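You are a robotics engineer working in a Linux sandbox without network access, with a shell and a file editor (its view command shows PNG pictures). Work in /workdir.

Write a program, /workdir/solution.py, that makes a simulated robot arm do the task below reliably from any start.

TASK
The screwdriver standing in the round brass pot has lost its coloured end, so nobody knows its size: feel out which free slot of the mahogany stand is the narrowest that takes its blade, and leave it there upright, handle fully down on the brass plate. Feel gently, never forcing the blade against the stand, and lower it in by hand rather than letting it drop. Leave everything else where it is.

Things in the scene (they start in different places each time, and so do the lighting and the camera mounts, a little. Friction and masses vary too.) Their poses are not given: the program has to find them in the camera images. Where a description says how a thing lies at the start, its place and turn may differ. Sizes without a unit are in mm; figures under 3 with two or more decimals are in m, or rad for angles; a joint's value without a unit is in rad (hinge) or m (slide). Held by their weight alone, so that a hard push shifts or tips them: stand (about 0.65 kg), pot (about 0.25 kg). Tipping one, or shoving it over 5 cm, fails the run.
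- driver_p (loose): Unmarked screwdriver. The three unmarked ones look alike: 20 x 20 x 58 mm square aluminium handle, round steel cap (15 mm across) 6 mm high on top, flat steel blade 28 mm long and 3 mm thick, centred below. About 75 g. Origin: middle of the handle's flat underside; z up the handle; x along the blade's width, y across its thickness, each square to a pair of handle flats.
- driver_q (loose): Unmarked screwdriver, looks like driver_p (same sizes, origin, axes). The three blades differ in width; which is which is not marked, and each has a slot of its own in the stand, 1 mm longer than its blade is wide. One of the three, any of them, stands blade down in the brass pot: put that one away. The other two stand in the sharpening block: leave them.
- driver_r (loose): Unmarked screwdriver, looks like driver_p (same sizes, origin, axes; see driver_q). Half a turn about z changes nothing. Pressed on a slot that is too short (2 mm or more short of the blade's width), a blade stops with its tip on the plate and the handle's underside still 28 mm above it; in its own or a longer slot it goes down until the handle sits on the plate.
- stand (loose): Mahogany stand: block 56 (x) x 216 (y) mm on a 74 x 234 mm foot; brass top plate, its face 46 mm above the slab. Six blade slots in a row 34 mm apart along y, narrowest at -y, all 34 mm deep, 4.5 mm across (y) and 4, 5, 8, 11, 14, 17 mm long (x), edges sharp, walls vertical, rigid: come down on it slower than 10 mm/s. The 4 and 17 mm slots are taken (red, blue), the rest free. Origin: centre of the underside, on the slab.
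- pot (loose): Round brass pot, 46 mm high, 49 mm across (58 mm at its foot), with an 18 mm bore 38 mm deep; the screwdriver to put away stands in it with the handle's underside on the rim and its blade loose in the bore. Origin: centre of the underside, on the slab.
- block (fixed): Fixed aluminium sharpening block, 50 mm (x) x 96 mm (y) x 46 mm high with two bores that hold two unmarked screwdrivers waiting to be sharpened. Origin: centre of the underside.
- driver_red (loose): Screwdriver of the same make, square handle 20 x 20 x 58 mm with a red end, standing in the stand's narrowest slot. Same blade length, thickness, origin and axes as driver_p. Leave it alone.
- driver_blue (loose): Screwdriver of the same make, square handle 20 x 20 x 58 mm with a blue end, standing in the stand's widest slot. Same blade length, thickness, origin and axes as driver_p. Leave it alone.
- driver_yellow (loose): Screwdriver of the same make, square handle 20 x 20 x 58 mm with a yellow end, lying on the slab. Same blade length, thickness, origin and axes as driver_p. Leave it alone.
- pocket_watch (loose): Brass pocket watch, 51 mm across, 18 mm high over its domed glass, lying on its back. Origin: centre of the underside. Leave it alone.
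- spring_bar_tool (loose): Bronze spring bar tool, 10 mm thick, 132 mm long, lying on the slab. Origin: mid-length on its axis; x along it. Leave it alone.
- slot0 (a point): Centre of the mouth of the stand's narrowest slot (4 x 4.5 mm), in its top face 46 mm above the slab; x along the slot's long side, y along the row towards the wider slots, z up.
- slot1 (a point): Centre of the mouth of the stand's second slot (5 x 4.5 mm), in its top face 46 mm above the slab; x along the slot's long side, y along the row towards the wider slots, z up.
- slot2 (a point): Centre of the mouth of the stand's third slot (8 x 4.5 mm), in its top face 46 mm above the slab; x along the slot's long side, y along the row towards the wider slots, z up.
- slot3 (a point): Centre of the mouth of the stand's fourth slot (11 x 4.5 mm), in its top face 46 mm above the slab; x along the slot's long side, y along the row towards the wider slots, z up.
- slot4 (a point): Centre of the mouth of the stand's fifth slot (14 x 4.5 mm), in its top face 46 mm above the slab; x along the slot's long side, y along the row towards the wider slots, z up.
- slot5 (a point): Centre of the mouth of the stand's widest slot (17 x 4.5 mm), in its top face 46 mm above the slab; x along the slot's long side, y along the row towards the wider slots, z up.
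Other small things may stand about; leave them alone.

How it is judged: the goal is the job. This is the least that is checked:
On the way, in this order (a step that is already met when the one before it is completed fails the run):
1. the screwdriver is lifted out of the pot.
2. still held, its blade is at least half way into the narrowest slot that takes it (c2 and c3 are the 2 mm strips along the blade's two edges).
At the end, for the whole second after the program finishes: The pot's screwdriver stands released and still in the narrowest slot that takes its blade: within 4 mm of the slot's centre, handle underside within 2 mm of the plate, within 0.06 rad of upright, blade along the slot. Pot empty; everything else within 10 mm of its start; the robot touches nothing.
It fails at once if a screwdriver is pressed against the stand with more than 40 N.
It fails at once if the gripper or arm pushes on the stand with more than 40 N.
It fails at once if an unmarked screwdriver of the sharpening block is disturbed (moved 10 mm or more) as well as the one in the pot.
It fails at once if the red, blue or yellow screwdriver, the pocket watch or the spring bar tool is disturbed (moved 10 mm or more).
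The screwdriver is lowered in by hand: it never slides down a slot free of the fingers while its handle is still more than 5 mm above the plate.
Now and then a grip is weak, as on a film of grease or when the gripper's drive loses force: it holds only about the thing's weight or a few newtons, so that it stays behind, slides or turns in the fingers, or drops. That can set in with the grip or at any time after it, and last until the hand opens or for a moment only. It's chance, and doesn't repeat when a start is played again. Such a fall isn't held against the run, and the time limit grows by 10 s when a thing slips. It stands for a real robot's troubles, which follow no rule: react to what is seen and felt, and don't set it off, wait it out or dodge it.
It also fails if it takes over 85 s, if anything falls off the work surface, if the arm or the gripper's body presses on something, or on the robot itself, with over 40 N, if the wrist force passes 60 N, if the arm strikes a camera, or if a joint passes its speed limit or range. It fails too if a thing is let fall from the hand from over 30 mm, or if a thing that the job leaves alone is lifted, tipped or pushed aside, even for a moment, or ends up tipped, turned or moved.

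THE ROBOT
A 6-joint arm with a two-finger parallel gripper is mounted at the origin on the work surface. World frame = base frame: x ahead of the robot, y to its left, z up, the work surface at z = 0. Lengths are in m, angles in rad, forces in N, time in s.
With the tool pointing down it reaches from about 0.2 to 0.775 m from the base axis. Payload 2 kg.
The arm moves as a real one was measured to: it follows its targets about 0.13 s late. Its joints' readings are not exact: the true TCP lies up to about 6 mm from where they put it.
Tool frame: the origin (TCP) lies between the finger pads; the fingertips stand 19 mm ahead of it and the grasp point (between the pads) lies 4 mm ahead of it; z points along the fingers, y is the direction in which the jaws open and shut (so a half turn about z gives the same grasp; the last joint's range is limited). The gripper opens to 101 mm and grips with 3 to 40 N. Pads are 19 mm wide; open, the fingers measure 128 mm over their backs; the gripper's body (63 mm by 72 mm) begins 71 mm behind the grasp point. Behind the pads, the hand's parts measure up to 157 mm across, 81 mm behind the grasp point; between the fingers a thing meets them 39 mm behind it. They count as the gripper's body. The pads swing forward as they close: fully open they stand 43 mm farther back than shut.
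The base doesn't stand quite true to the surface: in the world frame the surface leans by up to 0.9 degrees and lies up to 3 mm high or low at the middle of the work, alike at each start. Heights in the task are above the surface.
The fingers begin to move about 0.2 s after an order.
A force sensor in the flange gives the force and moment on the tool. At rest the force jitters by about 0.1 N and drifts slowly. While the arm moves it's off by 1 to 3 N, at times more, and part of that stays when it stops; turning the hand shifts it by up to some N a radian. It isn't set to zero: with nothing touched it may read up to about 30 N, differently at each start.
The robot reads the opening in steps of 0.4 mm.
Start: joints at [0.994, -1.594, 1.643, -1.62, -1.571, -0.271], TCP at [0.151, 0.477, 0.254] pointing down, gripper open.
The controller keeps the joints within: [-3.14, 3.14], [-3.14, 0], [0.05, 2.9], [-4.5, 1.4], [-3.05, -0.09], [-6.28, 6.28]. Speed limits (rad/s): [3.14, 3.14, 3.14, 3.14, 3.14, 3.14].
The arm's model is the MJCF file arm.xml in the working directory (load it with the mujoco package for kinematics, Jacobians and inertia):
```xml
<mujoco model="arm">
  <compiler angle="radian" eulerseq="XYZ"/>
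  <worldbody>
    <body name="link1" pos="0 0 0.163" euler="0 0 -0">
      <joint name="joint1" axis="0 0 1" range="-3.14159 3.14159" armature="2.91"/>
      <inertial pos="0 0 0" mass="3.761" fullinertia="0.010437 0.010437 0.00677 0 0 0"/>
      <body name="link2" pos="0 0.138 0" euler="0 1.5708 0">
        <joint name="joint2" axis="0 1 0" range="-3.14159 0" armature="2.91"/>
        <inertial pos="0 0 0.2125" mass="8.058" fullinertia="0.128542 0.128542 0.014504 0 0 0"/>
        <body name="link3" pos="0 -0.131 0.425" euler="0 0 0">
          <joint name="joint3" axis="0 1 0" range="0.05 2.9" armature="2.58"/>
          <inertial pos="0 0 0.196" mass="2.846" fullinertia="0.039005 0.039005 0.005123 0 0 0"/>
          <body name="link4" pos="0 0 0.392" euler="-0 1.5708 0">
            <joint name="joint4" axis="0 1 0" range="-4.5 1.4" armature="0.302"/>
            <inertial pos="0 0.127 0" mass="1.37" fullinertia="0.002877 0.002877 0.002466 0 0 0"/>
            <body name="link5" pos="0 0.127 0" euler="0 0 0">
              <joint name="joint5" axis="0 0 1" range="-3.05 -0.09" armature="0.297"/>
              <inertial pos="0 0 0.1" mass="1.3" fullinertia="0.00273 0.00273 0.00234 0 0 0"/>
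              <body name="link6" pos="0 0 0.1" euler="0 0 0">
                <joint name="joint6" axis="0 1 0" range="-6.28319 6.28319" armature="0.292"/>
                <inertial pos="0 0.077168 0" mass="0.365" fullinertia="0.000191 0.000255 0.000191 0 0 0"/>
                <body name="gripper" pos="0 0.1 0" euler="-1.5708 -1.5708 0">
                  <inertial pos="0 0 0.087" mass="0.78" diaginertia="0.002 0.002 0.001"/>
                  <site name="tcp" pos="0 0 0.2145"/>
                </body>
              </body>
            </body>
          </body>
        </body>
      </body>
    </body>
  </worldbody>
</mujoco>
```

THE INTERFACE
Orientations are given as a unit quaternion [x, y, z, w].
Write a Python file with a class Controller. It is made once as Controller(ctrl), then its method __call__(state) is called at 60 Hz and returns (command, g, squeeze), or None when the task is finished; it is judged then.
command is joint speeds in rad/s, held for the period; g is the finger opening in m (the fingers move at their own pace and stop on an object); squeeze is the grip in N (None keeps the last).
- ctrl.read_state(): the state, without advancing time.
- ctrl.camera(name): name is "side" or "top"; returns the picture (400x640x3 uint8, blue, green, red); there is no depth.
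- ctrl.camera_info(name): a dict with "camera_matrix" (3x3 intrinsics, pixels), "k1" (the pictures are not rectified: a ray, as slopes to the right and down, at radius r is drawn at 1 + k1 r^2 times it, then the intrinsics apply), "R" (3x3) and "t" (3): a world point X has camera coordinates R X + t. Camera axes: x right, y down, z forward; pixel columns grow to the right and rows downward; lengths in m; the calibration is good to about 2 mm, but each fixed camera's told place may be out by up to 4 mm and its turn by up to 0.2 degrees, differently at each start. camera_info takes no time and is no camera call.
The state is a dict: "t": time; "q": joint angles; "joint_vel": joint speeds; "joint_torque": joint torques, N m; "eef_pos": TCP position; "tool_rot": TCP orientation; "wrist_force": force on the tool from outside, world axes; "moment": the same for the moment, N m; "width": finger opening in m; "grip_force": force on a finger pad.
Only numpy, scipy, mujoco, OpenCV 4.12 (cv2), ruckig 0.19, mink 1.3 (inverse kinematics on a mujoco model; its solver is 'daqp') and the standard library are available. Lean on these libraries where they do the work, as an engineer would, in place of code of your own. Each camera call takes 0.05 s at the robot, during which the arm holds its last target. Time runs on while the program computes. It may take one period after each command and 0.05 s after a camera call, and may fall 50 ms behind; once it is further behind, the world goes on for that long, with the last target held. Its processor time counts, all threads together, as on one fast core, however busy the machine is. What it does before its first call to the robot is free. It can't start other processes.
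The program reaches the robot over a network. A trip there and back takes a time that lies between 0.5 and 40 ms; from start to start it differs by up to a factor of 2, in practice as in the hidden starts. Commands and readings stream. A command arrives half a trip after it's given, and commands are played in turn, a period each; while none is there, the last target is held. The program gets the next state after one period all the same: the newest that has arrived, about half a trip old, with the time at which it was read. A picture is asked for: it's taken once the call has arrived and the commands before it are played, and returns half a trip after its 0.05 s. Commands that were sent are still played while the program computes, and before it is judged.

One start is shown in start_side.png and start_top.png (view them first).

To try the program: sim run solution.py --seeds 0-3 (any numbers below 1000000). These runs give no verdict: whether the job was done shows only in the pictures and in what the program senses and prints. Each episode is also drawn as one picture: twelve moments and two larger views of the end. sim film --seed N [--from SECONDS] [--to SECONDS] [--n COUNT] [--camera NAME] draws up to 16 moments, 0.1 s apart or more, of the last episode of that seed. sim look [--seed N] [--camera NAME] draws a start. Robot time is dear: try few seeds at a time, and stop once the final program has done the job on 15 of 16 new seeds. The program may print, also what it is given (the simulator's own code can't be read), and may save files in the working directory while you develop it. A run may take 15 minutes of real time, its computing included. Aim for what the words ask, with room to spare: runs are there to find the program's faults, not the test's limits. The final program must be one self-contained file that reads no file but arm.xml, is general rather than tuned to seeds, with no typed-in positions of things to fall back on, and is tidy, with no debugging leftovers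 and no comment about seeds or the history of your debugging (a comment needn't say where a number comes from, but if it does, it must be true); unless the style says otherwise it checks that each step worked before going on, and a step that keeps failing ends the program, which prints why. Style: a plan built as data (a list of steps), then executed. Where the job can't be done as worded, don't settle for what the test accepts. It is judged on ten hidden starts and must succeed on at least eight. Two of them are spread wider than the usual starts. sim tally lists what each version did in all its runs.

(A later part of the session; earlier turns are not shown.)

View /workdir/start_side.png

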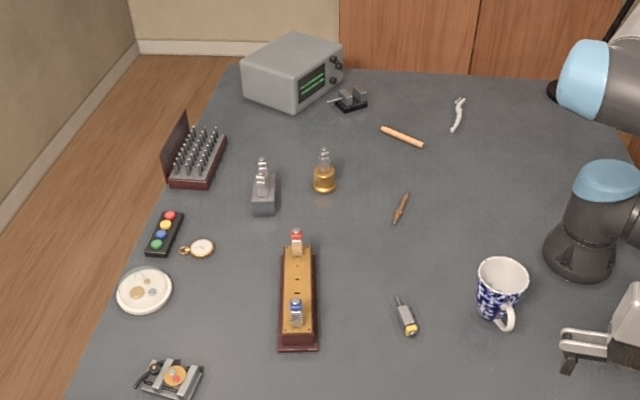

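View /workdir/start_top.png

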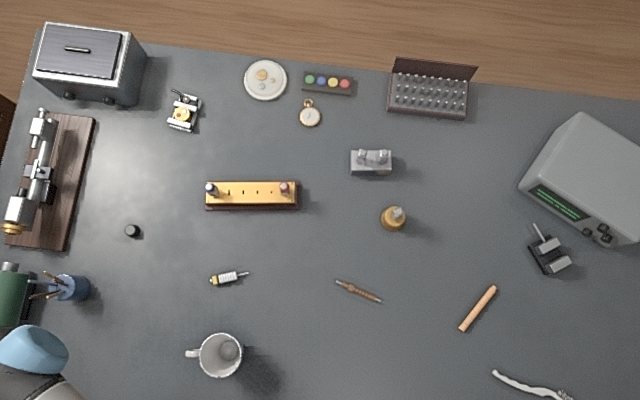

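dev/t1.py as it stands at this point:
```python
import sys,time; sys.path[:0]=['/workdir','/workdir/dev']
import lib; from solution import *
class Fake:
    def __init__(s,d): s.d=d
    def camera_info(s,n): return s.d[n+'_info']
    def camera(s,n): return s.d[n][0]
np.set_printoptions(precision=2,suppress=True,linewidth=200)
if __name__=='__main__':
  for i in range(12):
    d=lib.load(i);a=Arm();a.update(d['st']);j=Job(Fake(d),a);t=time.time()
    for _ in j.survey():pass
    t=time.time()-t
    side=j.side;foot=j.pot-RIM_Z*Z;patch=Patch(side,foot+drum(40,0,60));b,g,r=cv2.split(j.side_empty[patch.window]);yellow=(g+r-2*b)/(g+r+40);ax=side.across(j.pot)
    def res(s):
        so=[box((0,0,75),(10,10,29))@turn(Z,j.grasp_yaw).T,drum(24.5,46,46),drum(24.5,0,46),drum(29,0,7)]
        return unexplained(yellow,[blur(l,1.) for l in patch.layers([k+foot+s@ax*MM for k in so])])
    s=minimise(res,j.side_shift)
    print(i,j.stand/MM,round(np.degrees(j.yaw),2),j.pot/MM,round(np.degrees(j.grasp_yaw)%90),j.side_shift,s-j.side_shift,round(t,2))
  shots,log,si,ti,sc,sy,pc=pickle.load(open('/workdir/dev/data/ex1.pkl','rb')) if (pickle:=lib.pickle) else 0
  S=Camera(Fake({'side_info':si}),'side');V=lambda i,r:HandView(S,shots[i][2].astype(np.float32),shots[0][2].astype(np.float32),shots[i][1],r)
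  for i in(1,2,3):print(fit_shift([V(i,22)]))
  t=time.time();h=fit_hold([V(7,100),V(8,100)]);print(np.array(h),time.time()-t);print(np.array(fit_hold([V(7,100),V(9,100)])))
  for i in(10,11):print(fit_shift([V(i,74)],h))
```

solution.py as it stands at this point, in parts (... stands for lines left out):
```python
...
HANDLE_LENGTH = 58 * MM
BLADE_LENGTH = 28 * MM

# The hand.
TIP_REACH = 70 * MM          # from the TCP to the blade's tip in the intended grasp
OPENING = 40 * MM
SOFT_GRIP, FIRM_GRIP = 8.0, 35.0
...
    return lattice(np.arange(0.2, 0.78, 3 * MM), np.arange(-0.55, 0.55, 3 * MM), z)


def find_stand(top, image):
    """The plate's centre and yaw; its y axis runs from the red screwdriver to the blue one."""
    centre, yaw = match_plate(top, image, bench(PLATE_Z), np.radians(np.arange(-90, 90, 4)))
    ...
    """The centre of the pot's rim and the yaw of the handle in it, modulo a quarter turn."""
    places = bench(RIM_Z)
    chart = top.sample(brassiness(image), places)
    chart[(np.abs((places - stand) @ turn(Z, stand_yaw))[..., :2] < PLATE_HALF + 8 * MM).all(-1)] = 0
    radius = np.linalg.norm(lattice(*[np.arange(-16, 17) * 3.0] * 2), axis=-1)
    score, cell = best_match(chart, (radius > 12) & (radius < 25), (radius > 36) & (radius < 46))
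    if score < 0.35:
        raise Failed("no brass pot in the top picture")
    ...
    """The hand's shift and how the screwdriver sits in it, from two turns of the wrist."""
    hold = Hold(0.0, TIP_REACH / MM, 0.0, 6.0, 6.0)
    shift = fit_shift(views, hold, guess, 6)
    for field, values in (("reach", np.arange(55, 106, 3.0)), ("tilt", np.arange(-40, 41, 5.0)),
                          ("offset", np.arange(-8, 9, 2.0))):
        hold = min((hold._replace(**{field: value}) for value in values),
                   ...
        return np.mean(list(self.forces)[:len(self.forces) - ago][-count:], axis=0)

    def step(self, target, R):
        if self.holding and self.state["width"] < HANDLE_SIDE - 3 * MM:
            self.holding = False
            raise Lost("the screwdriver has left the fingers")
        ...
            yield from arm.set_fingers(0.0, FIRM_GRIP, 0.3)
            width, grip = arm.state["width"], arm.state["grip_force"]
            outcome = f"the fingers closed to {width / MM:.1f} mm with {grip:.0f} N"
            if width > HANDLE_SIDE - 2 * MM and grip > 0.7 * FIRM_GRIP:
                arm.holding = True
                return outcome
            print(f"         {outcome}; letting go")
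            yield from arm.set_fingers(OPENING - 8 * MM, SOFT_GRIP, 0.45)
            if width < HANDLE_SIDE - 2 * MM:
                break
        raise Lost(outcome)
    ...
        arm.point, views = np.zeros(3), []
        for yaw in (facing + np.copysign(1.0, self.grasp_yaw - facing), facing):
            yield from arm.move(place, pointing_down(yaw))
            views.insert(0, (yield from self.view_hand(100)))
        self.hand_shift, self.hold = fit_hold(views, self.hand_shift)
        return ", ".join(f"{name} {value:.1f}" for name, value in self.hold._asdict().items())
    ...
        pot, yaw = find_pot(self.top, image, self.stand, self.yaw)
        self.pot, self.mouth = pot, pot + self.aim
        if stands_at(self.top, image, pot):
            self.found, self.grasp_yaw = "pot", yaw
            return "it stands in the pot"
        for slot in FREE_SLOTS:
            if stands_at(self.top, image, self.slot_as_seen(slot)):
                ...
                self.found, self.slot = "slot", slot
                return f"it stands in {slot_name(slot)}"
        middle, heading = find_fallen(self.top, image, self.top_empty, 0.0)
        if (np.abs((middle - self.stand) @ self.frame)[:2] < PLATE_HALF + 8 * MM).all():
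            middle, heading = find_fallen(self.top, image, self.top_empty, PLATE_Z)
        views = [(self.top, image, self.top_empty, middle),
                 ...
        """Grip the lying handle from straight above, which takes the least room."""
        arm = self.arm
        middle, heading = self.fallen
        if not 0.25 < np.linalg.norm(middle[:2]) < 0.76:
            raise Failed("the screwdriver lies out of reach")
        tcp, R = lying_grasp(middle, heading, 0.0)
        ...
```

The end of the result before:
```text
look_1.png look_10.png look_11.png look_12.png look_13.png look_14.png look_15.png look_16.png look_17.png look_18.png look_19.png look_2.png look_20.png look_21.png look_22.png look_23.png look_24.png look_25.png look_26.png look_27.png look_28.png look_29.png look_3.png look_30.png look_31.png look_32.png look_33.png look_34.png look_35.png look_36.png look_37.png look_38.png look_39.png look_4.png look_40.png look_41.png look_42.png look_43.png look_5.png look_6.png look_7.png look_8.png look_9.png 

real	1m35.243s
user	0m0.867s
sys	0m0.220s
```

```bash
cd /workdir/dev; cat > t5.py <<'E'
from t1 import *
d=lib.load(5);C=Camera(Fake(d),'top');o=[]
for i in range(4,44):
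    im=cv2.imread(f'../pics/look_{i}.png').astype(np.float32)
    try:
        c,y=find_stand(C,im);p,h=find_pot(C,im,c,y)
    except Failed as e: print(i,e);continue
    places=bench(RIM_Z);chart=C.sample(brassiness(im),places)
    chart[(np.abs((places-c)@turn(Z,y))[...,:2]<PLATE_HALF+8*MM).all(-1)]=0
    r=np.linalg.norm(lattice(*[np.arange(-16,17)*3.0]*2),axis=-1);s,_=best_match(chart,(r>12)&(r<25),(r>36)&(r<46))
    chart[np.linalg.norm(places-p,axis=-1)<.045]=0;s2,cell=best_match(chart,(r>12)&(r<25),(r>36)&(r<46))
    head=lambda b:C.sample(brassiness(im),b+lattice(*[np.linspace(-3,3,3)*MM]*2,50*MM)).mean()
    print(i,c[:2],round(np.degrees(y)),p[:2],round(s,2),round(s2,2),places[cell][:2],'pot',round(head(p),2),np.array([head(c+turn(Z,y)@Y*k) for k in SLOT_Y[1:5]]))
    k=im.astype(np.uint8)
    for q,col in((p,(0,255,0)),(places[cell],(0,0,255)),(c+turn(Z,y)@Y*SLOT_Y[1],(255,0,255))):cv2.circle(k,tuple(C.project(q).astype(int).tolist()),14,col,1)
    o.append(cv2.resize(k[30:400,90:570],None,fx=.67,fy=.67,interpolation=cv2.INTER_AREA))
cv2.imwrite('a.png',lib.grid(o,6))
E
python t5.py
```

View /workdir/dev/a.png

```text
4 [0.49 0.18] 7 [ 0.45 -0.24] 0.58 0.25 [ 0.78 -0.03] pot 0.0 [0.86 0.86 0.85 0.83]
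5 [ 0.51 -0.05] -4 [ 0.61 -0.19] 0.6 0.33 [0.75 0.32] pot 0.04 [0.88 0.88 0.9  0.87]
6 [0.57 0.14] -6 [ 0.42 -0.22] 0.59 0.36 [0.75 0.34] pot 0.01 [0.87 0.88 0.87 0.87]
7 [0.5 0.2] 15 [ 0.5  -0.27] 0.65 0.41 [0.73 0.4 ] pot 0.13 [0.9  0.9  0.9  0.91]
8 [0.48 0.08] -14 [ 0.57 -0.05] 0.6 0.35 [0.76 0.35] pot 0.03 [0.87 0.87 0.87 0.88]
9 [0.55 0.26] -1 [ 0.42 -0.39] 0.71 0.46 [0.72 0.29] pot 0.09 [0.93 0.92 0.95 0.99]
10 [0.58 0.05] -1 [ 0.53 -0.26] 0.6 0.24 [ 0.25 -0.29] pot 0.01 [0.9  0.87 0.87 0.87]
11 [0.58 0.1 ] 9 [ 0.51 -0.25] 0.63 0.37 [0.74 0.38] pot 0.02 [0.92 0.92 0.9  0.95]
12 [0.6  0.09] 1 [ 0.35 -0.33] 0.64 0.37 [0.75 0.31] pot 0.01 [0.87 0.86 0.87 0.82]
13 [0.49 0.21] 10 [ 0.41 -0.26] 0.51 0.35 [0.74 0.36] pot -0.0 [0.8  0.79 0.8  0.79]
14 [0.53 0.11] -16 [ 0.4  -0.34] 0.63 0.38 [0.78 0.32] pot 0.05 [0.87 0.85 0.85 0.91]
15 [0.55 0.25] 12 [ 0.54 -0.23] 0.6 0.37 [0.74 0.32] pot 0.0 [0.89 0.89 0.9  0.85]
16 [0.56 0.17] -21 [ 0.52 -0.16] 0.58 0.27 [0.78 0.39] pot 0.07 [0.87 0.87 0.87 0.9 ]
17 [ 0.46 -0.03] 16 [ 0.61 -0.21] 0.61 0.34 [0.73 0.31] pot 0.01 [0.85 0.87 0.87 0.86]
18 [0.57 0.08] 16 [ 0.46 -0.15] 0.66 0.43 [0.78 0.3 ] pot 0.13 [0.9  0.9  0.91 0.88]
19 [0.5  0.06] 13 [ 0.52 -0.21] 0.59 0.41 [0.73 0.36] pot -0.0 [0.86 0.86 0.83 0.78]
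20 [0.46 0.27] 19 [ 0.47 -0.1 ] 0.53 0.35 [0.78 0.42] pot 0.02 [0.78 0.79 0.78 0.78]
21 [ 0.44 -0.06] -15 [ 0.41 -0.29] 0.58 0.38 [0.7  0.31] pot 0.0 [0.87 0.86 0.9  0.85]
22 [0.51 0.16] 12 [ 0.53 -0.29] 0.64 0.27 [ 0.26 -0.32] pot 0.0 [0.9  0.89 0.9  0.88]
23 [0.55 0.17] 19 [ 0.43 -0.18] 0.66 0.39 [0.78 0.33] pot 0.06 [0.92 0.9  0.9  0.94]
24 [0.5  0.14] 6 [ 0.48 -0.24] 0.52 0.29 [0.76 0.38] pot 0.0 [0.84 0.83 0.82 0.81]
25 [0.5 0.1] 3 [ 0.45 -0.18] 0.55 0.27 [0.76 0.37] pot 0.08 [0.85 0.83 0.81 0.78]
26 [0.55 0.21] -1 [ 0.59 -0.28] 0.57 0.42 [0.71 0.34] pot 0.07 [0.86 0.86 0.88 0.9 ]
27 [0.51 0.07] 13 [ 0.43 -0.18] 0.58 0.36 [0.7  0.33] pot 0.07 [0.81 0.82 0.82 0.81]
28 [ 0.46 -0.04] 14 [ 0.52 -0.26] 0.52 0.45 [0.78 0.29] pot 0.0 [0.86 0.87 0.87 0.87]
29 [0.6  0.07] -12 [ 0.53 -0.11] 0.55 0.36 [0.75 0.34] pot 0.05 [0.85 0.85 0.86 0.84]
30 [0.44 0.08] 19 [ 0.4  -0.26] 0.61 0.33 [0.75 0.39] pot 0.0 [0.92 0.9  0.9  0.91]
31 [0.56 0.13] -18 [ 0.57 -0.21] 0.53 0.39 [0.7  0.33] pot 0.01 [0.84 0.84 0.83 0.81]
32 [0.53 0.2 ] -4 [ 0.54 -0.16] 0.61 0.31 [0.76 0.35] pot 0.07 [0.9  0.88 0.88 0.91]
33 [ 0.5  -0.02] -1 [ 0.5  -0.36] 0.59 0.36 [0.78 0.31] pot -0.0 [0.89 0.9  0.9  0.9 ]
34 [0.51 0.19] 8 [ 0.5  -0.24] 0.63 0.34 [0.75 0.34] pot 0.09 [0.91 0.9  0.9  0.92]
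35 [0.56 0.15] -15 [ 0.48 -0.23] 0.61 0.17 [0.42 0.22] pot -0.0 [0.92 0.91 0.92 0.91]
36 [0.45 0.18] 17 [ 0.55 -0.29] 0.63 0.42 [0.71 0.39] pot 0.0 [0.87 0.85 0.89 0.87]
37 [0.51 0.05] 12 [ 0.56 -0.21] 0.57 0.24 [ 0.22 -0.26] pot 0.01 [0.84 0.85 0.84 0.84]
38 [0.55 0.22] 18 [ 0.54 -0.15] 0.52 0.44 [0.73 0.39] pot 0.08 [0.95 0.93 0.93 0.93]
39 [0.47 0.22] -4 [ 0.48 -0.29] 0.65 0.38 [0.68 0.35] pot 0.0 [0.87 0.87 0.87 0.84]
40 [0.46 0.18] 17 [ 0.51 -0.32] 0.62 0.4 [0.75 0.38] pot 0.1 [0.86 0.86 0.87 0.88]
41 [0.48 0.2 ] -13 [ 0.5  -0.11] 0.61 0.28 [0.73 0.37] pot 0.03 [0.89 0.88 0.88 0.88]
42 [0.58 0.24] 18 [ 0.53 -0.31] 0.54 0.24 [0.72 0.33] pot 0.01 [0.79 0.79 0.78 0.76]
43 [0.51 0.15] -1 [ 0.52 -0.32] 0.61 0.28 [0.78 0.35] pot 0.0 [0.86 0.86 0.89 0.85]
```

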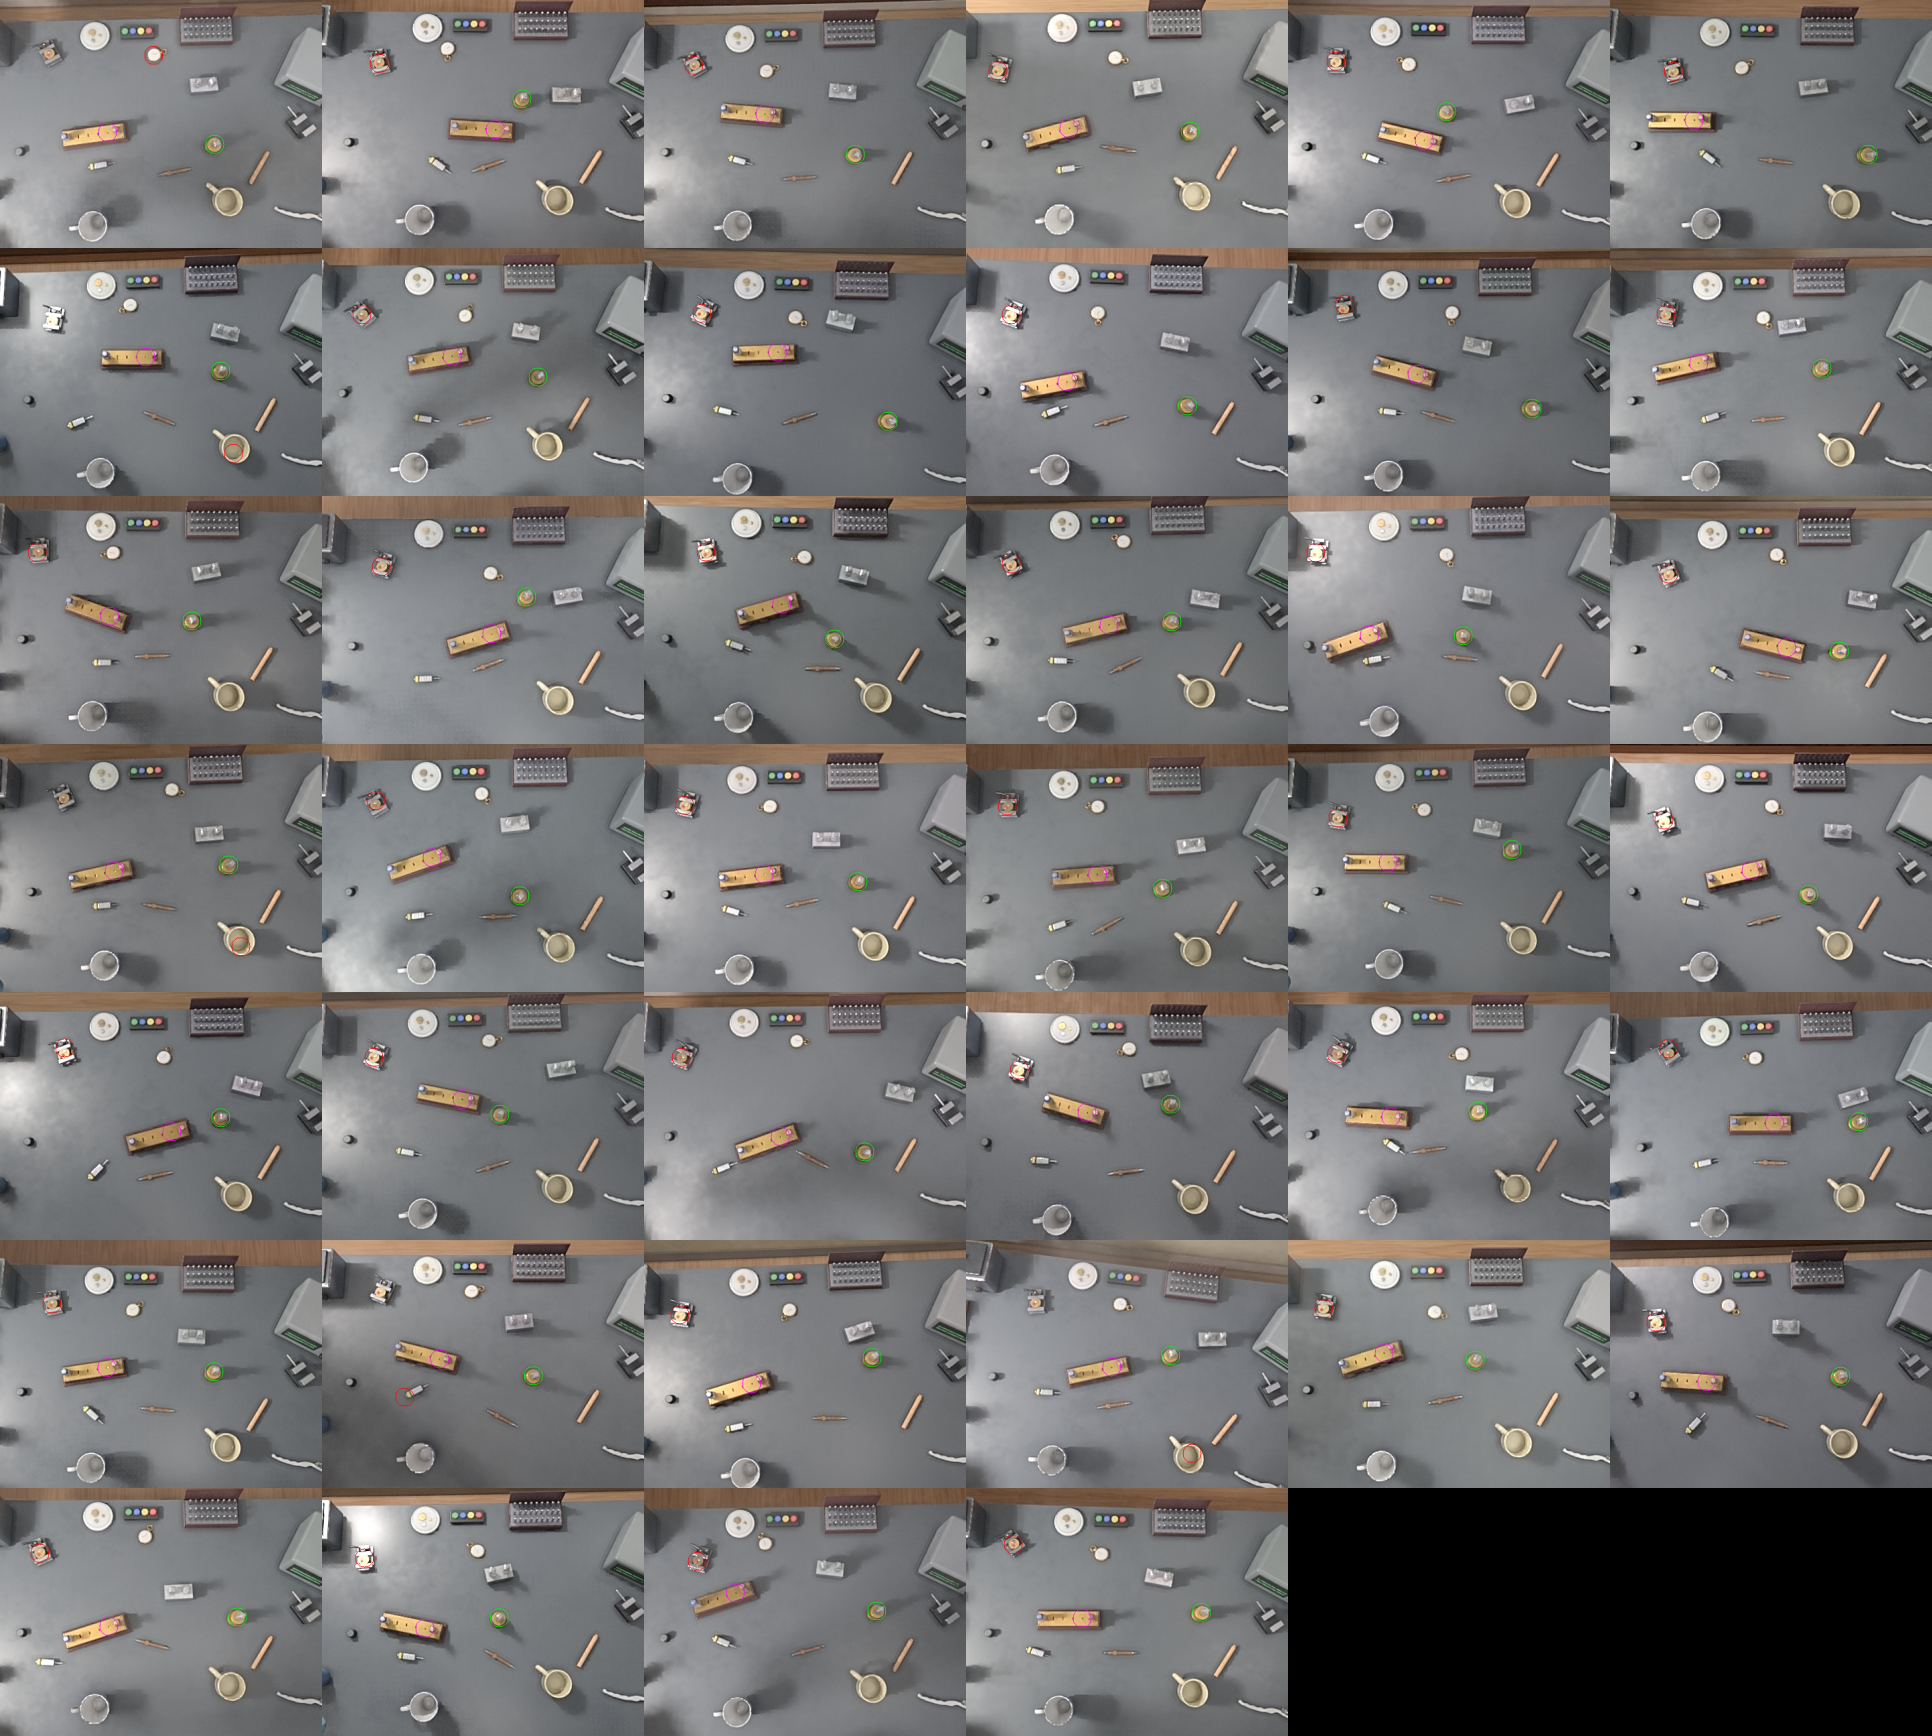

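```bash
cd /workdir; python - <<'E'
s=open('solution.py').read()
def rep(a,b):
    global s
    assert s.count(a)==1,(s.count(a),a)
    s=s.replace(a,b)
rep("(radius > 12) & (radius < 25), (radius > 36)","(radius > 17) & (radius < 27), (radius > 36)")
rep("    chart[(np.abs((places - stand) @ turn(Z, stand_yaw))[..., :2] < PLATE_HALF + 8 * MM).all(-1)] = 0\n",
"    chart[over_stand(places, stand, stand_yaw) | (np.linalg.norm(places, axis=-1) > ARM_REACH)] = 0\n")
rep("def find_stand(","""def over_stand(points, stand, yaw):
    return (np.abs((points - stand) @ turn(Z, yaw))[..., :2] < PLATE_HALF + 8 * MM).all(-1)


def find_stand(""")
rep("if (np.abs((middle - self.stand) @ self.frame)[:2] < PLATE_HALF + 8 * MM).all():","if over_stand(middle, self.stand, self.yaw):")
rep("# The hand.\n","# The arm and the hand.\nARM_REACH = 0.775\n")
rep("< np.linalg.norm(middle[:2]) < 0.76","< np.linalg.norm(middle[:2]) < ARM_REACH")
rep('''self.state["width"] < HANDLE_SIDE - 3 * MM''','''self.state["width"] < HANDLE_SIDE / 2''')
rep("if width > HANDLE_SIDE - 2 * MM and","if width > HANDLE_SIDE - 3 * MM and")
rep("if width < HANDLE_SIDE - 2 * MM:","if width < HANDLE_SIDE - 3 * MM:")
rep("np.arange(55, 106, 3.0)","np.arange(55, 113, 3.0)")
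rep("self.view_hand(100)","self.view_hand(106)")
rep('''            self.found, self.grasp_yaw = "pot", yaw
''','''            self.found = "pot"
            self.grasp_yaw += wrap(yaw - self.grasp_yaw, np.pi / 2)
''')
open('solution.py','w').write(s)
E
cd dev; sed -i 's/(r>12)&(r<25)/(r>17)\&(r<27)/g' t5.py; python t5.py | awk '{print}' | sed 's/pot.*//' | python -c "
import sys,re
for l in sys.stdin: print(re.findall(r'\] ([\d.]+) ([\d.]+) \[',l),end='')"; cat ../solution.py
```

```text
[('0.56', '0.26')][('0.57', '0.25')][('0.6', '0.25')][('0.64', '0.33')][('0.61', '0.33')][('0.69', '0.37')][('0.56', '0.23')][('0.61', '0.27')][('0.63', '0.26')][('0.49', '0.25')][('0.62', '0.35')][('0.57', '0.28')][('0.59', '0.24')][('0.56', '0.25')][('0.67', '0.34')][('0.58', '0.31')][('0.54', '0.23')][('0.58', '0.28')][('0.62', '0.25')][('0.68', '0.36')][('0.51', '0.26')][('0.55', '0.24')][('0.53', '0.33')][('0.58', '0.28')][('0.51', '0.45')][('0.54', '0.26')][('0.6', '0.26')][('0.49', '0.29')][('0.62', '0.26')][('0.57', '0.35')][('0.61', '0.27')][('0.61', '0.15')][('0.61', '0.32')][('0.53', '0.22')][('0.49', '0.34')][('0.61', '0.28')][('0.59', '0.33')][('0.61', '0.24')][('0.5', '0.23')][('0.58', '0.23')]"""Put the pot's screwdriver away in the narrowest slot of the stand that takes it.

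The cameras find the stand and the pot, and show how the screwdriver sits in the hand. The
rest is done by touch: the blade is gauged against the stand's sides, centred in a slot by
feeling for the walls, and offered to the next narrower slot until one refuses it.

Arm positions are in the frame that the joint readings give.
"""
from collections import Counter, deque, namedtuple
from itertools import product

import cv2
import mink
import mujoco
import numpy as np
import ruckig
from scipy.optimize import least_squares
from scipy.spatial.transform import Rotation

MM = 1e-3
DT = 1 / 60
X, Y, Z = np.eye(3)

# The things.
PLATE_Z = 46 * MM
PLATE_HALF = np.array([25.5, 105.5]) * MM
STAND_WIDTH = 56 * MM
SLOT_LENGTH = np.array([4, 5, 8, 11, 14, 17]) * MM
SLOT_Y = (np.arange(6) - 2.5) * 34 * MM
FREE_SLOTS = (1, 2, 3, 4)
RIM_Z = 46 * MM
HANDLE_SIDE = 20 * MM
HANDLE_LENGTH = 58 * MM
BLADE_LENGTH = 28 * MM

# The arm and the hand.
ARM_REACH = 0.775
TIP_REACH = 70 * MM          # from the TCP to the blade's tip in the intended grasp
OPENING = 40 * MM
SOFT_GRIP, FIRM_GRIP = 8.0, 35.0
LEVER = 0.3                  # from the force sensor to the blade's tip

# The cameras draw colour less sharply than brightness.
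BRIGHTNESS_BLUR, COLOUR_BLUR = 0.7, 1.6      # px

# Moving and feeling.
TIME_LIMIT = 85.0
TRAVEL_Z = 0.225
SHOW_Z = 0.24
DOWN_TOUCH, SIDE_TOUCH = 0.9, 0.25      # N
HOVER = 2 * MM
TRIAL_DEPTH = 3 * MM
ALONG_ROW = [(0.0, dy * 1.1 * MM) for dy in sorted(range(-5, 6), key=abs)]
NEAR_SLOT = [(dx * MM, dy * MM) for dy in (0, 0.9, -0.9) for dx in (0, 0.6, -0.6)]
NEAR_BORE = [(dx * MM, dy * MM) for dy in (0, 3.5, -3.5) for dx in (0, 3.5, -3.5)]


class Failed(Exception):
    """A step's check did not pass."""


class BadHold(Failed):
    """The screwdriver sits in the fingers in a way that is known and will not do."""


class Slipped(Failed):
    """The screwdriver is still in the fingers, but seems to have moved in them."""


class Lost(Failed):
    """The screwdriver is not in the fingers."""


# ---------------------------------------------------------------------------- geometry

def turn(axis, angle):
    return Rotation.from_rotvec(axis * angle).as_matrix()


def wrap(angle, period):
    return (angle + period / 2) % period - period / 2


def pointing_down(yaw):
    """The tool's orientation, pointing down, with the jaws closing along the heading yaw."""
    jaws = turn(Z, yaw) @ X
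    return np.column_stack([np.cross(jaws, -Z), jaws, -Z])


def lattice(xs, ys, z=0.0):
    x, y = np.meshgrid(xs, ys, indexing="ij")
    return np.stack([x, y, np.full_like(x, z)], axis=-1)


def box(centre, half):
    """The corners of a box given in mm."""
    return (np.array(centre) + np.array(list(product((-1, 1), repeat=3))) * half) * MM


def drum(radius, bottom, top):
    """Points on both rims of an upright cylinder given in mm."""
    angles = np.linspace(0, 2 * np.pi, 20, endpoint=False)
    return np.array([[radius * np.cos(a), radius * np.sin(a), z]
                     for a in angles for z in (bottom, top)]) * MM


def minimise(residuals, start, **options):
    """Least squares with finite differences of a fixed step, a fifth of a unit."""
    def jacobian(x):
        base = residuals(x)
        return np.column_stack([(residuals(x + 0.2 * e) - base) / 0.2 for e in np.eye(len(x))])
    return least_squares(residuals, start, jacobian, max_nfev=12, ftol=1e-4, **options).x


# ------------------------------------------------------------------------------ vision

class Camera:
    def __init__(self, ctrl, name):
        info = ctrl.camera_info(name)
        self.ctrl, self.name, self.k1 = ctrl, name, info["k1"]
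        self.K, self.R, self.t = (np.array(info[key]) for key in ("camera_matrix", "R", "t"))
        self.eye = -self.R.T @ self.t

    def shoot(self, count=1):
        return np.mean([self.ctrl.camera(self.name) for _ in range(count)], 0, dtype=np.float32)

    def project(self, points):
        local = points @ self.R.T + self.t
        slopes = local[..., :2] / local[..., 2:]
        slopes = slopes * (1 + self.k1 * (slopes ** 2).sum(-1, keepdims=True))
        return slopes * np.diag(self.K)[:2] + self.K[:2, 2]

    def sample(self, image, points):
        """The image's values at a 2-D array of world points."""
        return cv2.remap(image, self.project(points).astype(np.float32), None, cv2.INTER_CUBIC)

    def across(self, point):
        """Two unit rows square to the line of sight to a point: the moves the camera can see."""
        sight = (self.eye - point) / np.linalg.norm(self.eye - point)
        level = np.cross(Z, sight) / np.linalg.norm(np.cross(Z, sight))
        return np.array([level, np.cross(sight, level)])


class Patch:
    """The part of a camera's picture that holds some world points."""

    def __init__(self, camera, points):
        pixels = camera.project(points)
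        (u0, v0), (u1, v1) = np.clip([pixels.min(0), pixels.max(0) + 1], 0, (640, 400)).astype(int)
        if min(u1 - u0, v1 - v0) < 8:
            raise Failed(f"the place to look at is outside the {camera.name} picture")
        self.camera, self.window = camera, np.s_[v0:v1, u0:u1]
        self.pixels = np.stack(np.meshgrid(np.arange(u0, u1), np.arange(v0, v1), 1.0), -1)[:, :, 0]

    def cover(self, points):
        """The share of each pixel that the convex hull of some world points covers."""
        hull = cv2.convexHull(self.camera.project(points).astype(np.float32))[:, 0]
        normals = (np.roll(hull, -1, axis=0) - hull)[:, ::-1] * (1, -1)
        normals /= np.linalg.norm(normals, axis=1, keepdims=True)
        lines = np.column_stack([normals, -(hull * normals).sum(1)])
        outside = np.tensordot(lines, self.pixels, (1, 2)).max(0)
        return np.clip(0.5 - outside, 0, 1)

    def layers(self, solids):
        """What shows of each solid, nearest first, and last of the background."""
        clear, shown = np.ones(self.pixels.shape[:2]), []
        for solid in solids:
            shown.append(clear * self.cover(solid))
            clear = clear - shown[-1]
        return shown + [clear]


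def blur(image, sigma):
    return cv2.GaussianBlur(image, (0, 0), sigma)


def unexplained(observed, layers, weight=1.0):
    """What is left of a picture after the best linear mix of some layers is taken from it."""
    basis = np.column_stack([(layer * weight).ravel() for layer in layers])
    target = (observed * weight).ravel()
    gram = basis.T @ basis + 1e-6 * np.eye(len(layers))
    return target - basis @ np.linalg.solve(gram, basis.T @ target)


def brightness_and_blue(image):
    bright, _, blue = cv2.split(cv2.cvtColor(image, cv2.COLOR_BGR2YCrCb))
    return blur(bright, 0.5), blue


def foreground_residuals(patch, solids, channels, background, weight=1.0, all_grey=True):
    """How ill a picture is explained as plain solids in front of an earlier picture."""
    *parts, clear = patch.layers(solids)
    left = []
    for seen, behind, sigma, layers in zip(channels, background, (BRIGHTNESS_BLUR, COLOUR_BLUR),
                                           (parts, [1 - clear] if all_grey else parts)):
        layers = [blur(layer, sigma) for layer in layers] + [blur(clear, sigma) * behind]
        left.append(unexplained(seen, layers, weight))
    return np.concatenate(left)


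def brassiness(image):
    """Near 1 on brass; 0 on grey, red and blue."""
    b, g, r = cv2.split(image)
    yellow = np.minimum(g, r) - b - np.maximum(0, (r - g) - (g - b))
    return np.clip(yellow / (r + 20) / 0.3, 0, 1)


def best_match(chart, inside, outside):
    """The score and cell at which a chart is highest in one mask and lowest in another."""
    kernel = (inside / inside.sum() - outside / outside.sum()).astype(np.float32)
    score = cv2.filter2D(chart, -1, kernel)
    cell = np.unravel_index(score.argmax(), score.shape)
    return score[cell], cell


def match_plate(camera, image, places, yaws):
    """The centre and yaw of the brass plate, among a lattice of places and some yaws."""
    chart = camera.sample(brassiness(image), places)
    step = places[1, 0, 0] - places[0, 0, 0]
    half = round(126 * MM / step)
    offsets = lattice(*[np.arange(-half, half + 1) * step] * 2)
    matches = []
    for yaw in yaws:
        beyond = (np.abs(offsets @ turn(Z, yaw))[..., :2] - PLATE_HALF).max(-1)
        matches.append((*best_match(chart, beyond < 0, (beyond > 0) & (beyond < 12 * MM)), yaw))
    score, cell, yaw = max(matches)
    if score < 0.3:
        raise Failed(f"no brass plate in the {camera.name} picture")
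    return places[cell], yaw


def fit_plate(camera, image, centre, yaw, reaches):
    """Refine the plate's centre and yaw on its four edges, searched ever more narrowly."""
    green = np.ascontiguousarray(image[..., 1])
    stations = (np.linspace(-96, 96, 25) * MM, np.linspace(-21, 21, 9) * MM)
    for reach in reaches:
        frame, offsets, rows, found = turn(Z, yaw), np.arange(-reach, reach, 0.25 * MM), [], []
        for axis, sign in product((0, 1), (-1, 1)):
            out, along = sign * frame[:, axis], frame[:, 1 - axis]
            points = (centre + (PLATE_HALF[axis] + offsets)[:, None] * out
                      + stations[axis][:, None, None] * along)
            fall = (camera.sample(green, points - 1.2 * MM * out)
                    - camera.sample(green, points + 1.2 * MM * out))
            for station, profile in zip(stations[axis], fall):
                if profile.max() > 15:
                    rows.append(sign * np.array([(1, 0, -station), (0, 1, station)][axis]))
                    found.append(offsets[profile.argmax()])
        if len(rows) < 30:
            raise Failed(f"the plate's edges do not show in the {camera.name} picture")
        rows, found = np.array(rows), np.array(found) / MM
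        dx, dy, dyaw = MM * least_squares(lambda x: rows @ x - found, np.zeros(3), loss="soft_l1").x
        centre, yaw = centre + frame @ (dx, dy, 0), yaw + dyaw
    return centre, yaw


def bench(z):
    """A lattice over the part of the bench that the arm can work on."""
    return lattice(np.arange(0.2, 0.78, 3 * MM), np.arange(-0.55, 0.55, 3 * MM), z)


def over_stand(points, stand, yaw):
    return (np.abs((points - stand) @ turn(Z, yaw))[..., :2] < PLATE_HALF + 8 * MM).all(-1)


def find_stand(top, image):
    """The plate's centre and yaw; its y axis runs from the red screwdriver to the blue one."""
    centre, yaw = match_plate(top, image, bench(PLATE_Z), np.radians(np.arange(-90, 90, 4)))
    centre, yaw = fit_plate(top, image, centre, yaw, (6 * MM, 3 * MM, 2 * MM))
    head = lattice(*[np.linspace(-10, 10, 7) * MM] * 2, HANDLE_LENGTH - 4 * MM)
    ends = [top.sample(image, centre + (head + y * Y) @ turn(Z, yaw).T) for y in SLOT_Y[[0, -1]]]
    first, last = [(end[..., 2] - end[..., 0]).mean() for end in ends]
    if abs(first - last) < 15:
        raise Failed("cannot tell the stand's red end from its blue end")
    return centre, yaw if first > last else yaw + np.pi


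def find_pot(top, image, stand, stand_yaw):
    """The centre of the pot's rim and the yaw of the handle in it, modulo a quarter turn."""
    places = bench(RIM_Z)
    chart = top.sample(brassiness(image), places)
    chart[over_stand(places, stand, stand_yaw) | (np.linalg.norm(places, axis=-1) > ARM_REACH)] = 0
    radius = np.linalg.norm(lattice(*[np.arange(-16, 17) * 3.0] * 2), axis=-1)
    score, cell = best_match(chart, (radius > 17) & (radius < 27), (radius > 36) & (radius < 46))
    if score < 0.35:
        raise Failed("no brass pot in the top picture")
    foot = places[cell] - RIM_Z * Z
    patch = Patch(top, foot + drum(40, 0, 104))
    b, g, r = cv2.split(image[patch.window])
    yellow = (g + r - 2 * b) / (g + r + 40)
    pot = [drum(24.5, 46, 46), drum(24.5, 0, 46), drum(29, 0, 7)]

    def residuals(shift, yaw):
        # The handle is taken in tiers, because its lower part mirrors the brass.
        handle = [box((0, 0, 104 - h), (10, 10, h)) @ turn(Z, yaw).T for h in (0, 10, 20, 29)]
        layers = patch.layers([solid + foot + np.append(shift, 0) * MM for solid in handle + pot])
        return unexplained(yellow, [blur(layer, 1.0) for layer in layers])

    shift = minimise(lambda x: residuals(x, 0), np.zeros(2))
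    yaws = np.radians(np.arange(0, 90, 7.5))
    misfit = np.array([(residuals(shift, yaw) ** 2).sum() for yaw in yaws])
    return places[cell] + np.append(shift, 0) * MM, np.angle(-misfit @ np.exp(4j * yaws)) / 4


def stands_at(top, image, base):
    """Whether a grey handle stands on the brass at a point."""
    head = base + lattice(*[np.linspace(-3, 3, 3) * MM] * 2, 50 * MM)
    return top.sample(brassiness(image), head).mean() < 0.4


class Hold(namedtuple("Hold", "offset reach tilt width thickness")):
    """How the screwdriver sits in the hand, in mm and degrees.

    Its axis crosses the pads `offset` from their middle and is turned by `tilt` about the
    jaws' direction; the blade ends `reach` further on, and measures `width` along that
    direction and `thickness` across it.
    """

    @property
    def rotation(self):
        return turn(Y, np.radians(self.tilt))

    @property
    def tip(self):
        return (self.offset * X + self.reach * self.rotation @ Z) * MM

    @property
    def crosswise(self):
        return self.width < min(5.0, self.thickness)

    def solids(self):
        handle = box((0, 0, -57), (10, 10, 29))
        blade = box((0, 0, -14), (self.thickness / 2, self.width / 2, 14))
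        return [solid @ self.rotation.T + self.tip for solid in (handle, blade)]


class HandView:
    """A picture of the hand, to be explained as boxes in front of an earlier, empty picture."""

    def __init__(self, camera, image, background, state, reach, all_grey=True):
        self.all_grey = all_grey
        self.R = Rotation.from_quat(state["tool_rot"]).as_matrix()
        self.p = np.array(state["eef_pos"])
        self.axes = camera.across(self.p)
        gap = state["width"] / MM / 2
        swing = 54.9 - np.sqrt(55 ** 2 - (gap + 3.2) ** 2)
        near = np.sign((camera.eye - self.p) @ self.R[:, 1])
        self.pads = [box((0, s * (gap + 6.6), 4 - swing), (9.2, 6.2, 15)) for s in (near, -near)]
< truncated lines 348-743 >
...lace(offset=self.hold.tip[0] / MM, tilt=0.0)
        if grasp_pose:
            tcp, R = grasp_pose
            self.mouth[:2] = (tcp + R @ self.hold.tip)[:2]
        if self.hold.crosswise:
            raise BadHold("the blade lies across the jaws; a finger would meet the next handle")
        return "the blade lies along the jaws"

    # Feeling at the stand.

    def touch_plate(self):
        """Feel the plate's height, and see where on it the blade stands."""
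        arm = self.arm
        if not self.gauged:
            self.slot = slot_for(self.hold.width * MM + 0.7 * MM)
        y = max(SLOT_Y[self.slot] - 17 * MM, SLOT_Y[1] + 17 * MM)
        arm.point = self.hold.tip
        yield from arm.move(self.at(0, y, 80 * MM), pointing_down(wrap(self.yaw, np.pi)))
        yield from arm.move(self.at(0, y, 10 * MM))
        touch = yield from arm.feel(-Z, 20 * MM, 6 * MM)
        if touch is None:
            raise Failed("the blade did not meet the plate")
        view = yield from self.view_hand(74, all_grey=False)     # the handle mirrors the brass
        shift = fit_shift([view], self.hold, self.hand_shift, 2)
        rise = (touch - self.stand)[2] * Z
        seen = self.side_shift - shift - view.axes @ rise / MM
        change = self.local(self.stand + rise + likeliest_error(view.axes, seen, (5.0, 5.0, 0.0)))
        self.plate = self.at(0 if self.gauged else change[0], *change[1:])
        return f"plate corrected by {(change / MM).round(1)} mm"

    def cross_to(self, x, y):
        """Carry the blade over the plate; first make sure that it has left the slot it was in."""
        arm = self.arm
        here = self.local(arm.target)
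        height = max(here[2], HOVER)
        yield from arm.move(self.at(*here[:2], height))
        if self.in_slot:
            way = self.frame @ Y * np.copysign(1.0, y - here[1])
            if (yield from arm.feel(way, 2 * MM, 5 * MM)) is not None:
                raise Failed("the blade is still in the slot after lifting")
            self.in_slot = False
        yield from arm.move(self.at(x, y, height), acceleration=0.8)

    def gauge_blade(self):
        """Touch both long sides of the stand: that gives its middle and the blade's width."""
        if self.gauged:
            return "known already"
        arm = self.arm
        y, touches = min(SLOT_Y[self.slot], SLOT_Y[4] - 12 * MM), []
        for sign in (1, -1):
            x = sign * ((STAND_WIDTH + self.hold.width * MM) / 2 + 4.5 * MM)
            yield from self.cross_to(x, y)
            if not (yield from arm.lower(self.at(x, y, -6 * MM), speed=9 * MM, limit=2.5)):
                raise Failed("no room for the blade beside the stand")
            touch = yield from arm.feel(-sign * self.frame @ X, 13 * MM, 4 * MM)
            if touch is None:
                raise Failed("the blade did not meet the stand's side")
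            touches.append(self.local(touch)[0])
        width = touches[0] - touches[1] - STAND_WIDTH
        if width < 3.6 * MM:
            self.hold = self.hold._replace(width=width / MM, thickness=7.0)
            raise BadHold(f"the blade feels only {width / MM:.1f} mm wide, so it lies across the jaws")
        self.plate = self.at(np.mean(touches), 0, 0)
        self.slot, self.gauged = slot_for(width), True
        return f"the blade feels {width / MM:.1f} mm wide"

    def offer(self, slot, offsets):
        """Lower the blade at some offsets from a slot's centre; True once it is a little way in."""
        arm = self.arm
        yield from self.cross_to(0, SLOT_Y[slot])
        for dx, dy in offsets:
            height = self.local(arm.target)[2]
            yield from arm.move(self.at(dx, SLOT_Y[slot] + dy, height))
            touch = yield from arm.feel(-Z, height + TRIAL_DEPTH, 4 * MM)
            if touch is None:
                self.in_slot = True
                return True
            if abs(self.local(touch)[2]) < 1 * MM:
                self.plate[2] = touch[2]
            yield from arm.move(self.at(dx, SLOT_Y[slot] + dy, max(self.local(touch)[2], 0) + 0.7 * MM))
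        return False

    def enter_slot(self):
        if not (yield from self.offer(self.slot, ALONG_ROW)):
            self.gauged = False
            raise Failed(f"the blade found no way into {slot_name(self.slot)}")
        return f"{slot_name(self.slot)} takes the blade"

    def centre_in_slot(self):
        """Feel for the slot's four walls, move to its middle, and note the play along it."""
        arm = self.arm
        for axis, reach in ((1, 3 * MM), (0, 11 * MM)):
            way, walls = self.frame[:, axis], []
            for sign in (1, -1):
                touch = yield from arm.feel(sign * way, reach, 2.5 * MM)
                if touch is None:
                    raise Slipped("no wall where the slot should end")
                walls.append(self.local(touch)[axis])
            middle = np.mean(walls)
            yield from arm.move(arm.target + (middle - self.local(arm.target)[axis]) * way)
            self.plate += (middle - (0, SLOT_Y[self.slot])[axis]) * way
        self.play = walls[0] - walls[1]
        return f"{self.play / MM:.1f} mm of play along {slot_name(self.slot)}"

    def try_narrower(self):
        """Offer the blade to ever narrower slots until one refuses it."""
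        while not self.narrowest and self.slot - 1 in FREE_SLOTS:
            slot = self.slot - 1
            should_fit = self.play > SLOT_LENGTH[self.slot] - SLOT_LENGTH[slot]
            if (yield from self.offer(slot, NEAR_SLOT if should_fit else NEAR_SLOT[:1])):
                self.slot = slot
                yield from self.centre_in_slot()
            elif should_fit:
                raise Failed(f"{slot_name(slot)} refuses the blade, though it should fit")
            else:
                self.narrowest = True
        return f"no free slot narrower than {slot_name(self.slot)} takes it"

    # Putting away.

    def seat(self):
        arm = self.arm
        if not self.in_slot and not (yield from self.offer(self.slot, NEAR_SLOT)):
            raise Failed("the blade did not find its slot again")
        left = BLADE_LENGTH + self.local(arm.target)[2]
        touch = yield from arm.feel(-Z, left - 1.5 * MM, 8 * MM, give=0.5 * MM)
        if touch is None:
            touch = yield from arm.feel(-Z, 5 * MM, 3 * MM)
        if touch is None:
            raise Failed("the handle did not come to rest on the plate")
        depth = -self.local(touch)[2]
        if depth < BLADE_LENGTH - 1.5 * MM:
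            raise Slipped(f"stopped with the hand {(BLADE_LENGTH - depth) / MM:.1f} mm too high")
        yield from arm.move(touch)
        return f"handle on the plate, blade {depth / MM:.1f} mm deep"

    def release(self):
        arm = self.arm
        arm.holding = self.in_slot = False
        yield from arm.set_fingers(OPENING - 6 * MM, SOFT_GRIP, 0.6)
        if arm.state["width"] < HANDLE_SIDE + 8 * MM:
            raise Failed("the fingers did not open")
        yield from arm.move(arm.target + 55 * MM * Z, speed=0.15)
        return "hand clear"

    def verify(self):
        if self.arm.state["t"] > TIME_LIMIT - 5:
            yield from self.arm.wait(0.2)
            return "no time is left for a last look"
        yield from self.clear_view()
        if not stands_at(self.top, self.top.shoot(), self.slot_as_seen(self.slot)):
            raise Lost(f"no handle shows over {slot_name(self.slot)}")
        return f"the screwdriver stands in {slot_name(self.slot)}"

    # Remedies.

    def put_back(self):
        """Stand the screwdriver in the pot and let go, so as to take a new hold."""
        arm = self.arm
        if abs(self.hold.tilt) > 20:         # the hand is to lean towards the arm's base
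            self.grasp_yaw = np.copysign(1.2, self.hold.tilt)
        yield from arm.rise(TRAVEL_Z)
        arm.point = self.hold.tip
        R = pointing_down(self.grasp_yaw) @ self.hold.rotation.T
        yield from arm.move(np.append(self.mouth[:2], 0.135), R)
        for offset in NEAR_BORE:
            mouth = self.mouth + (*offset, 0)
            yield from arm.move(mouth + 7 * MM * Z)
            if (yield from arm.lower(mouth - (BLADE_LENGTH - 7 * MM) * Z, speed=0.025, limit=3.0)):
                break
        else:
            raise Failed("the blade does not find the pot's bore")
        rest = yield from arm.feel(-Z, 15 * MM, 8 * MM)
        if rest is None:
            raise Slipped("the handle did not come to rest on the pot's rim")
        arm.holding = False
        yield from arm.set_fingers(OPENING, SOFT_GRIP, 0.5)
        self.mouth[:2] = rest[:2]
        if self.hold.crosswise:
            self.grasp_yaw -= np.copysign(np.pi / 2, self.grasp_yaw)
        return "it stands in the pot"

    def search(self):
        """Look for the lost screwdriver: in the pot, in a free slot, or lying somewhere."""
        self.arm.opening, self.arm.holding, self.in_slot = OPENING, False, False
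        yield from self.clear_view()
        image = self.top.shoot(2)
        pot, yaw = find_pot(self.top, image, self.stand, self.yaw)
        self.pot, self.mouth = pot, pot + self.aim
        if stands_at(self.top, image, pot):
            self.found = "pot"
            self.grasp_yaw += wrap(yaw - self.grasp_yaw, np.pi / 2)
            return "it stands in the pot"
        for slot in FREE_SLOTS:
            if stands_at(self.top, image, self.slot_as_seen(slot)):
                self.narrowest = self.narrowest and slot == self.slot
                self.found, self.slot = "slot", slot
                return f"it stands in {slot_name(slot)}"
        middle, heading = find_fallen(self.top, image, self.top_empty, 0.0)
        if over_stand(middle, self.stand, self.yaw):
            middle, heading = find_fallen(self.top, image, self.top_empty, PLATE_Z)
        views = [(self.top, image, self.top_empty, middle),
                 (self.side, self.side.shoot(2), self.side_empty, self.as_side_sees(middle))]
        heading = max(heading, heading + np.pi, key=lambda h: sum(
            np.abs(np.diff(blade_profile(*view, h), 2)).sum() for view in views))
        self.found, self.fallen = "lying", (middle + self.aim, heading)
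        return f"it lies at {middle.round(3)}, pointing at {np.degrees(heading):.0f} degrees"

    def draw_from_slot(self):
        """Grip the screwdriver where it stands in a slot, and raise it nearly out."""
        arm = self.arm
        self.hold = self.hold._replace(offset=0.0, reach=TIP_REACH / MM, tilt=0.0)
        arm.point, y = self.hold.tip, SLOT_Y[self.slot]
        yield from arm.move(self.at(0, y, 80 * MM), pointing_down(wrap(self.yaw, np.pi)))
        yield from arm.move(self.at(0, y, 24 * MM))
        if not (yield from arm.lower(self.at(0, y, -BLADE_LENGTH), speed=0.05)):
            raise Lost("the fingers came down on something")
        outcome = yield from self.close_on_handle()
        yield from arm.move(self.at(0, y, -TRIAL_DEPTH), speed=0.03)
        self.in_slot = True
        return outcome

    def pick_up_fallen(self):
        """Grip the lying handle from straight above, which takes the least room."""
        arm = self.arm
        middle, heading = self.fallen
        if not 0.25 < np.linalg.norm(middle[:2]) < ARM_REACH:
            raise Failed("the screwdriver lies out of reach")
        tcp, R = lying_grasp(middle, heading, 0.0)
        arm.point, arm.opening = (middle - tcp) @ R, OPENING - 6 * MM
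        yield from arm.move(np.append(middle[:2], 0.17), R)
        yield from arm.move(middle + (80 if middle[2] > PLATE_Z else 40) * MM * Z)
        if not (yield from arm.lower(middle, speed=0.035, limit=4.0)):
            raise Lost("the fingers came down on something")
        self.to_blade = turn(Z, heading) @ X @ R
        return (yield from self.close_on_handle())

    def lean_grip(self):
        """Lay it in the clear and grip it with the hand leaning, so that it can be stood up."""
        arm = self.arm
        spot = clearest_spot(self.top, self.top_empty) + self.aim + HANDLE_SIDE / 2 * Z
        yield from arm.move(np.append(spot[:2], 0.15), pointing_down(0.0))
        yield from arm.move(spot + 9 * MM * Z)
        middle = yield from arm.feel(-Z, 20 * MM, 8 * MM)
        if middle is None:
            raise Lost("the handle did not come to rest on the bench")
        arm.holding = False
        yield from arm.set_fingers(OPENING - 8 * MM, SOFT_GRIP, 0.35)
        to_blade = arm.R @ self.to_blade
        tcp, R = lying_grasp(middle, np.arctan2(to_blade[1], to_blade[0]), np.pi / 4)
        arm.point = np.zeros(3)
        yield from arm.move(tcp, R)
        yield from arm.wait(0.1)
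        tip = (middle + (HANDLE_LENGTH / 2 + BLADE_LENGTH) * to_blade - tcp) @ R / MM
        across, _, forward = to_blade @ R
        reach = tip[2] / forward
        self.hold = Hold(tip[0] - reach * across, reach, np.degrees(np.arctan2(across, forward)), 7, 3)
        return (yield from self.close_on_handle())


# ---------------------------------------------------------------------------- the plan

PLAN = [
    Job.survey, Job.sight_hand, Job.reach_handle, Job.square_up, Job.grasp, Job.lift,
    Job.measure_hold, Job.check_hold,
    Job.touch_plate, Job.gauge_blade, Job.enter_slot, Job.centre_in_slot, Job.try_narrower,
    Job.seat, Job.release, Job.verify,
]


def plan_from(step):
    return PLAN[PLAN.index(step):]


NEW_HOLD = [Job.put_back] + plan_from(Job.reach_handle)
REMEDIES = {
    BadHold: NEW_HOLD,
    Slipped: [Job.lift, Job.measure_hold] + NEW_HOLD,
    Lost: [Job.search],
    Failed: plan_from(Job.lift),
}
AFTER_SEARCH = {
    "pot": plan_from(Job.reach_handle),
    "slot": [Job.draw_from_slot] + plan_from(Job.centre_in_slot),
    "lying": [Job.pick_up_fallen, Job.lift, Job.lean_grip, Job.lift] + NEW_HOLD,
}
MAX_FAILURES = 3


class Controller:
    def __init__(self, ctrl):
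        self.arm = Arm()
        self.job = Job(ctrl, self.arm)
        self.commands = self.execute()

    def __call__(self, state):
        self.arm.update(state)
        return next(self.commands, None)

    def report(self, step, text):
        print(f"{self.arm.state['t']:5.1f} s  {step.__name__}: {text}")

    def execute(self):
        steps, failures = list(PLAN), Counter()
        while steps:
            step = steps.pop(0)
            try:
                self.report(step, (yield from step(self.job)))
                if step is Job.search:
                    steps = list(AFTER_SEARCH[self.job.found])
            except Failed as failure:
                self.report(step, f"FAILED, {failure}")
                failures[step] += 1
                if failures[step] == MAX_FAILURES:
                    print(f"Giving up: {step.__name__} has failed {MAX_FAILURES} times.")
                    return
                if type(failure) is Failed and not self.arm.holding:
                    steps.insert(0, step)
                else:
                    steps = list(REMEDIES[type(failure)])
```

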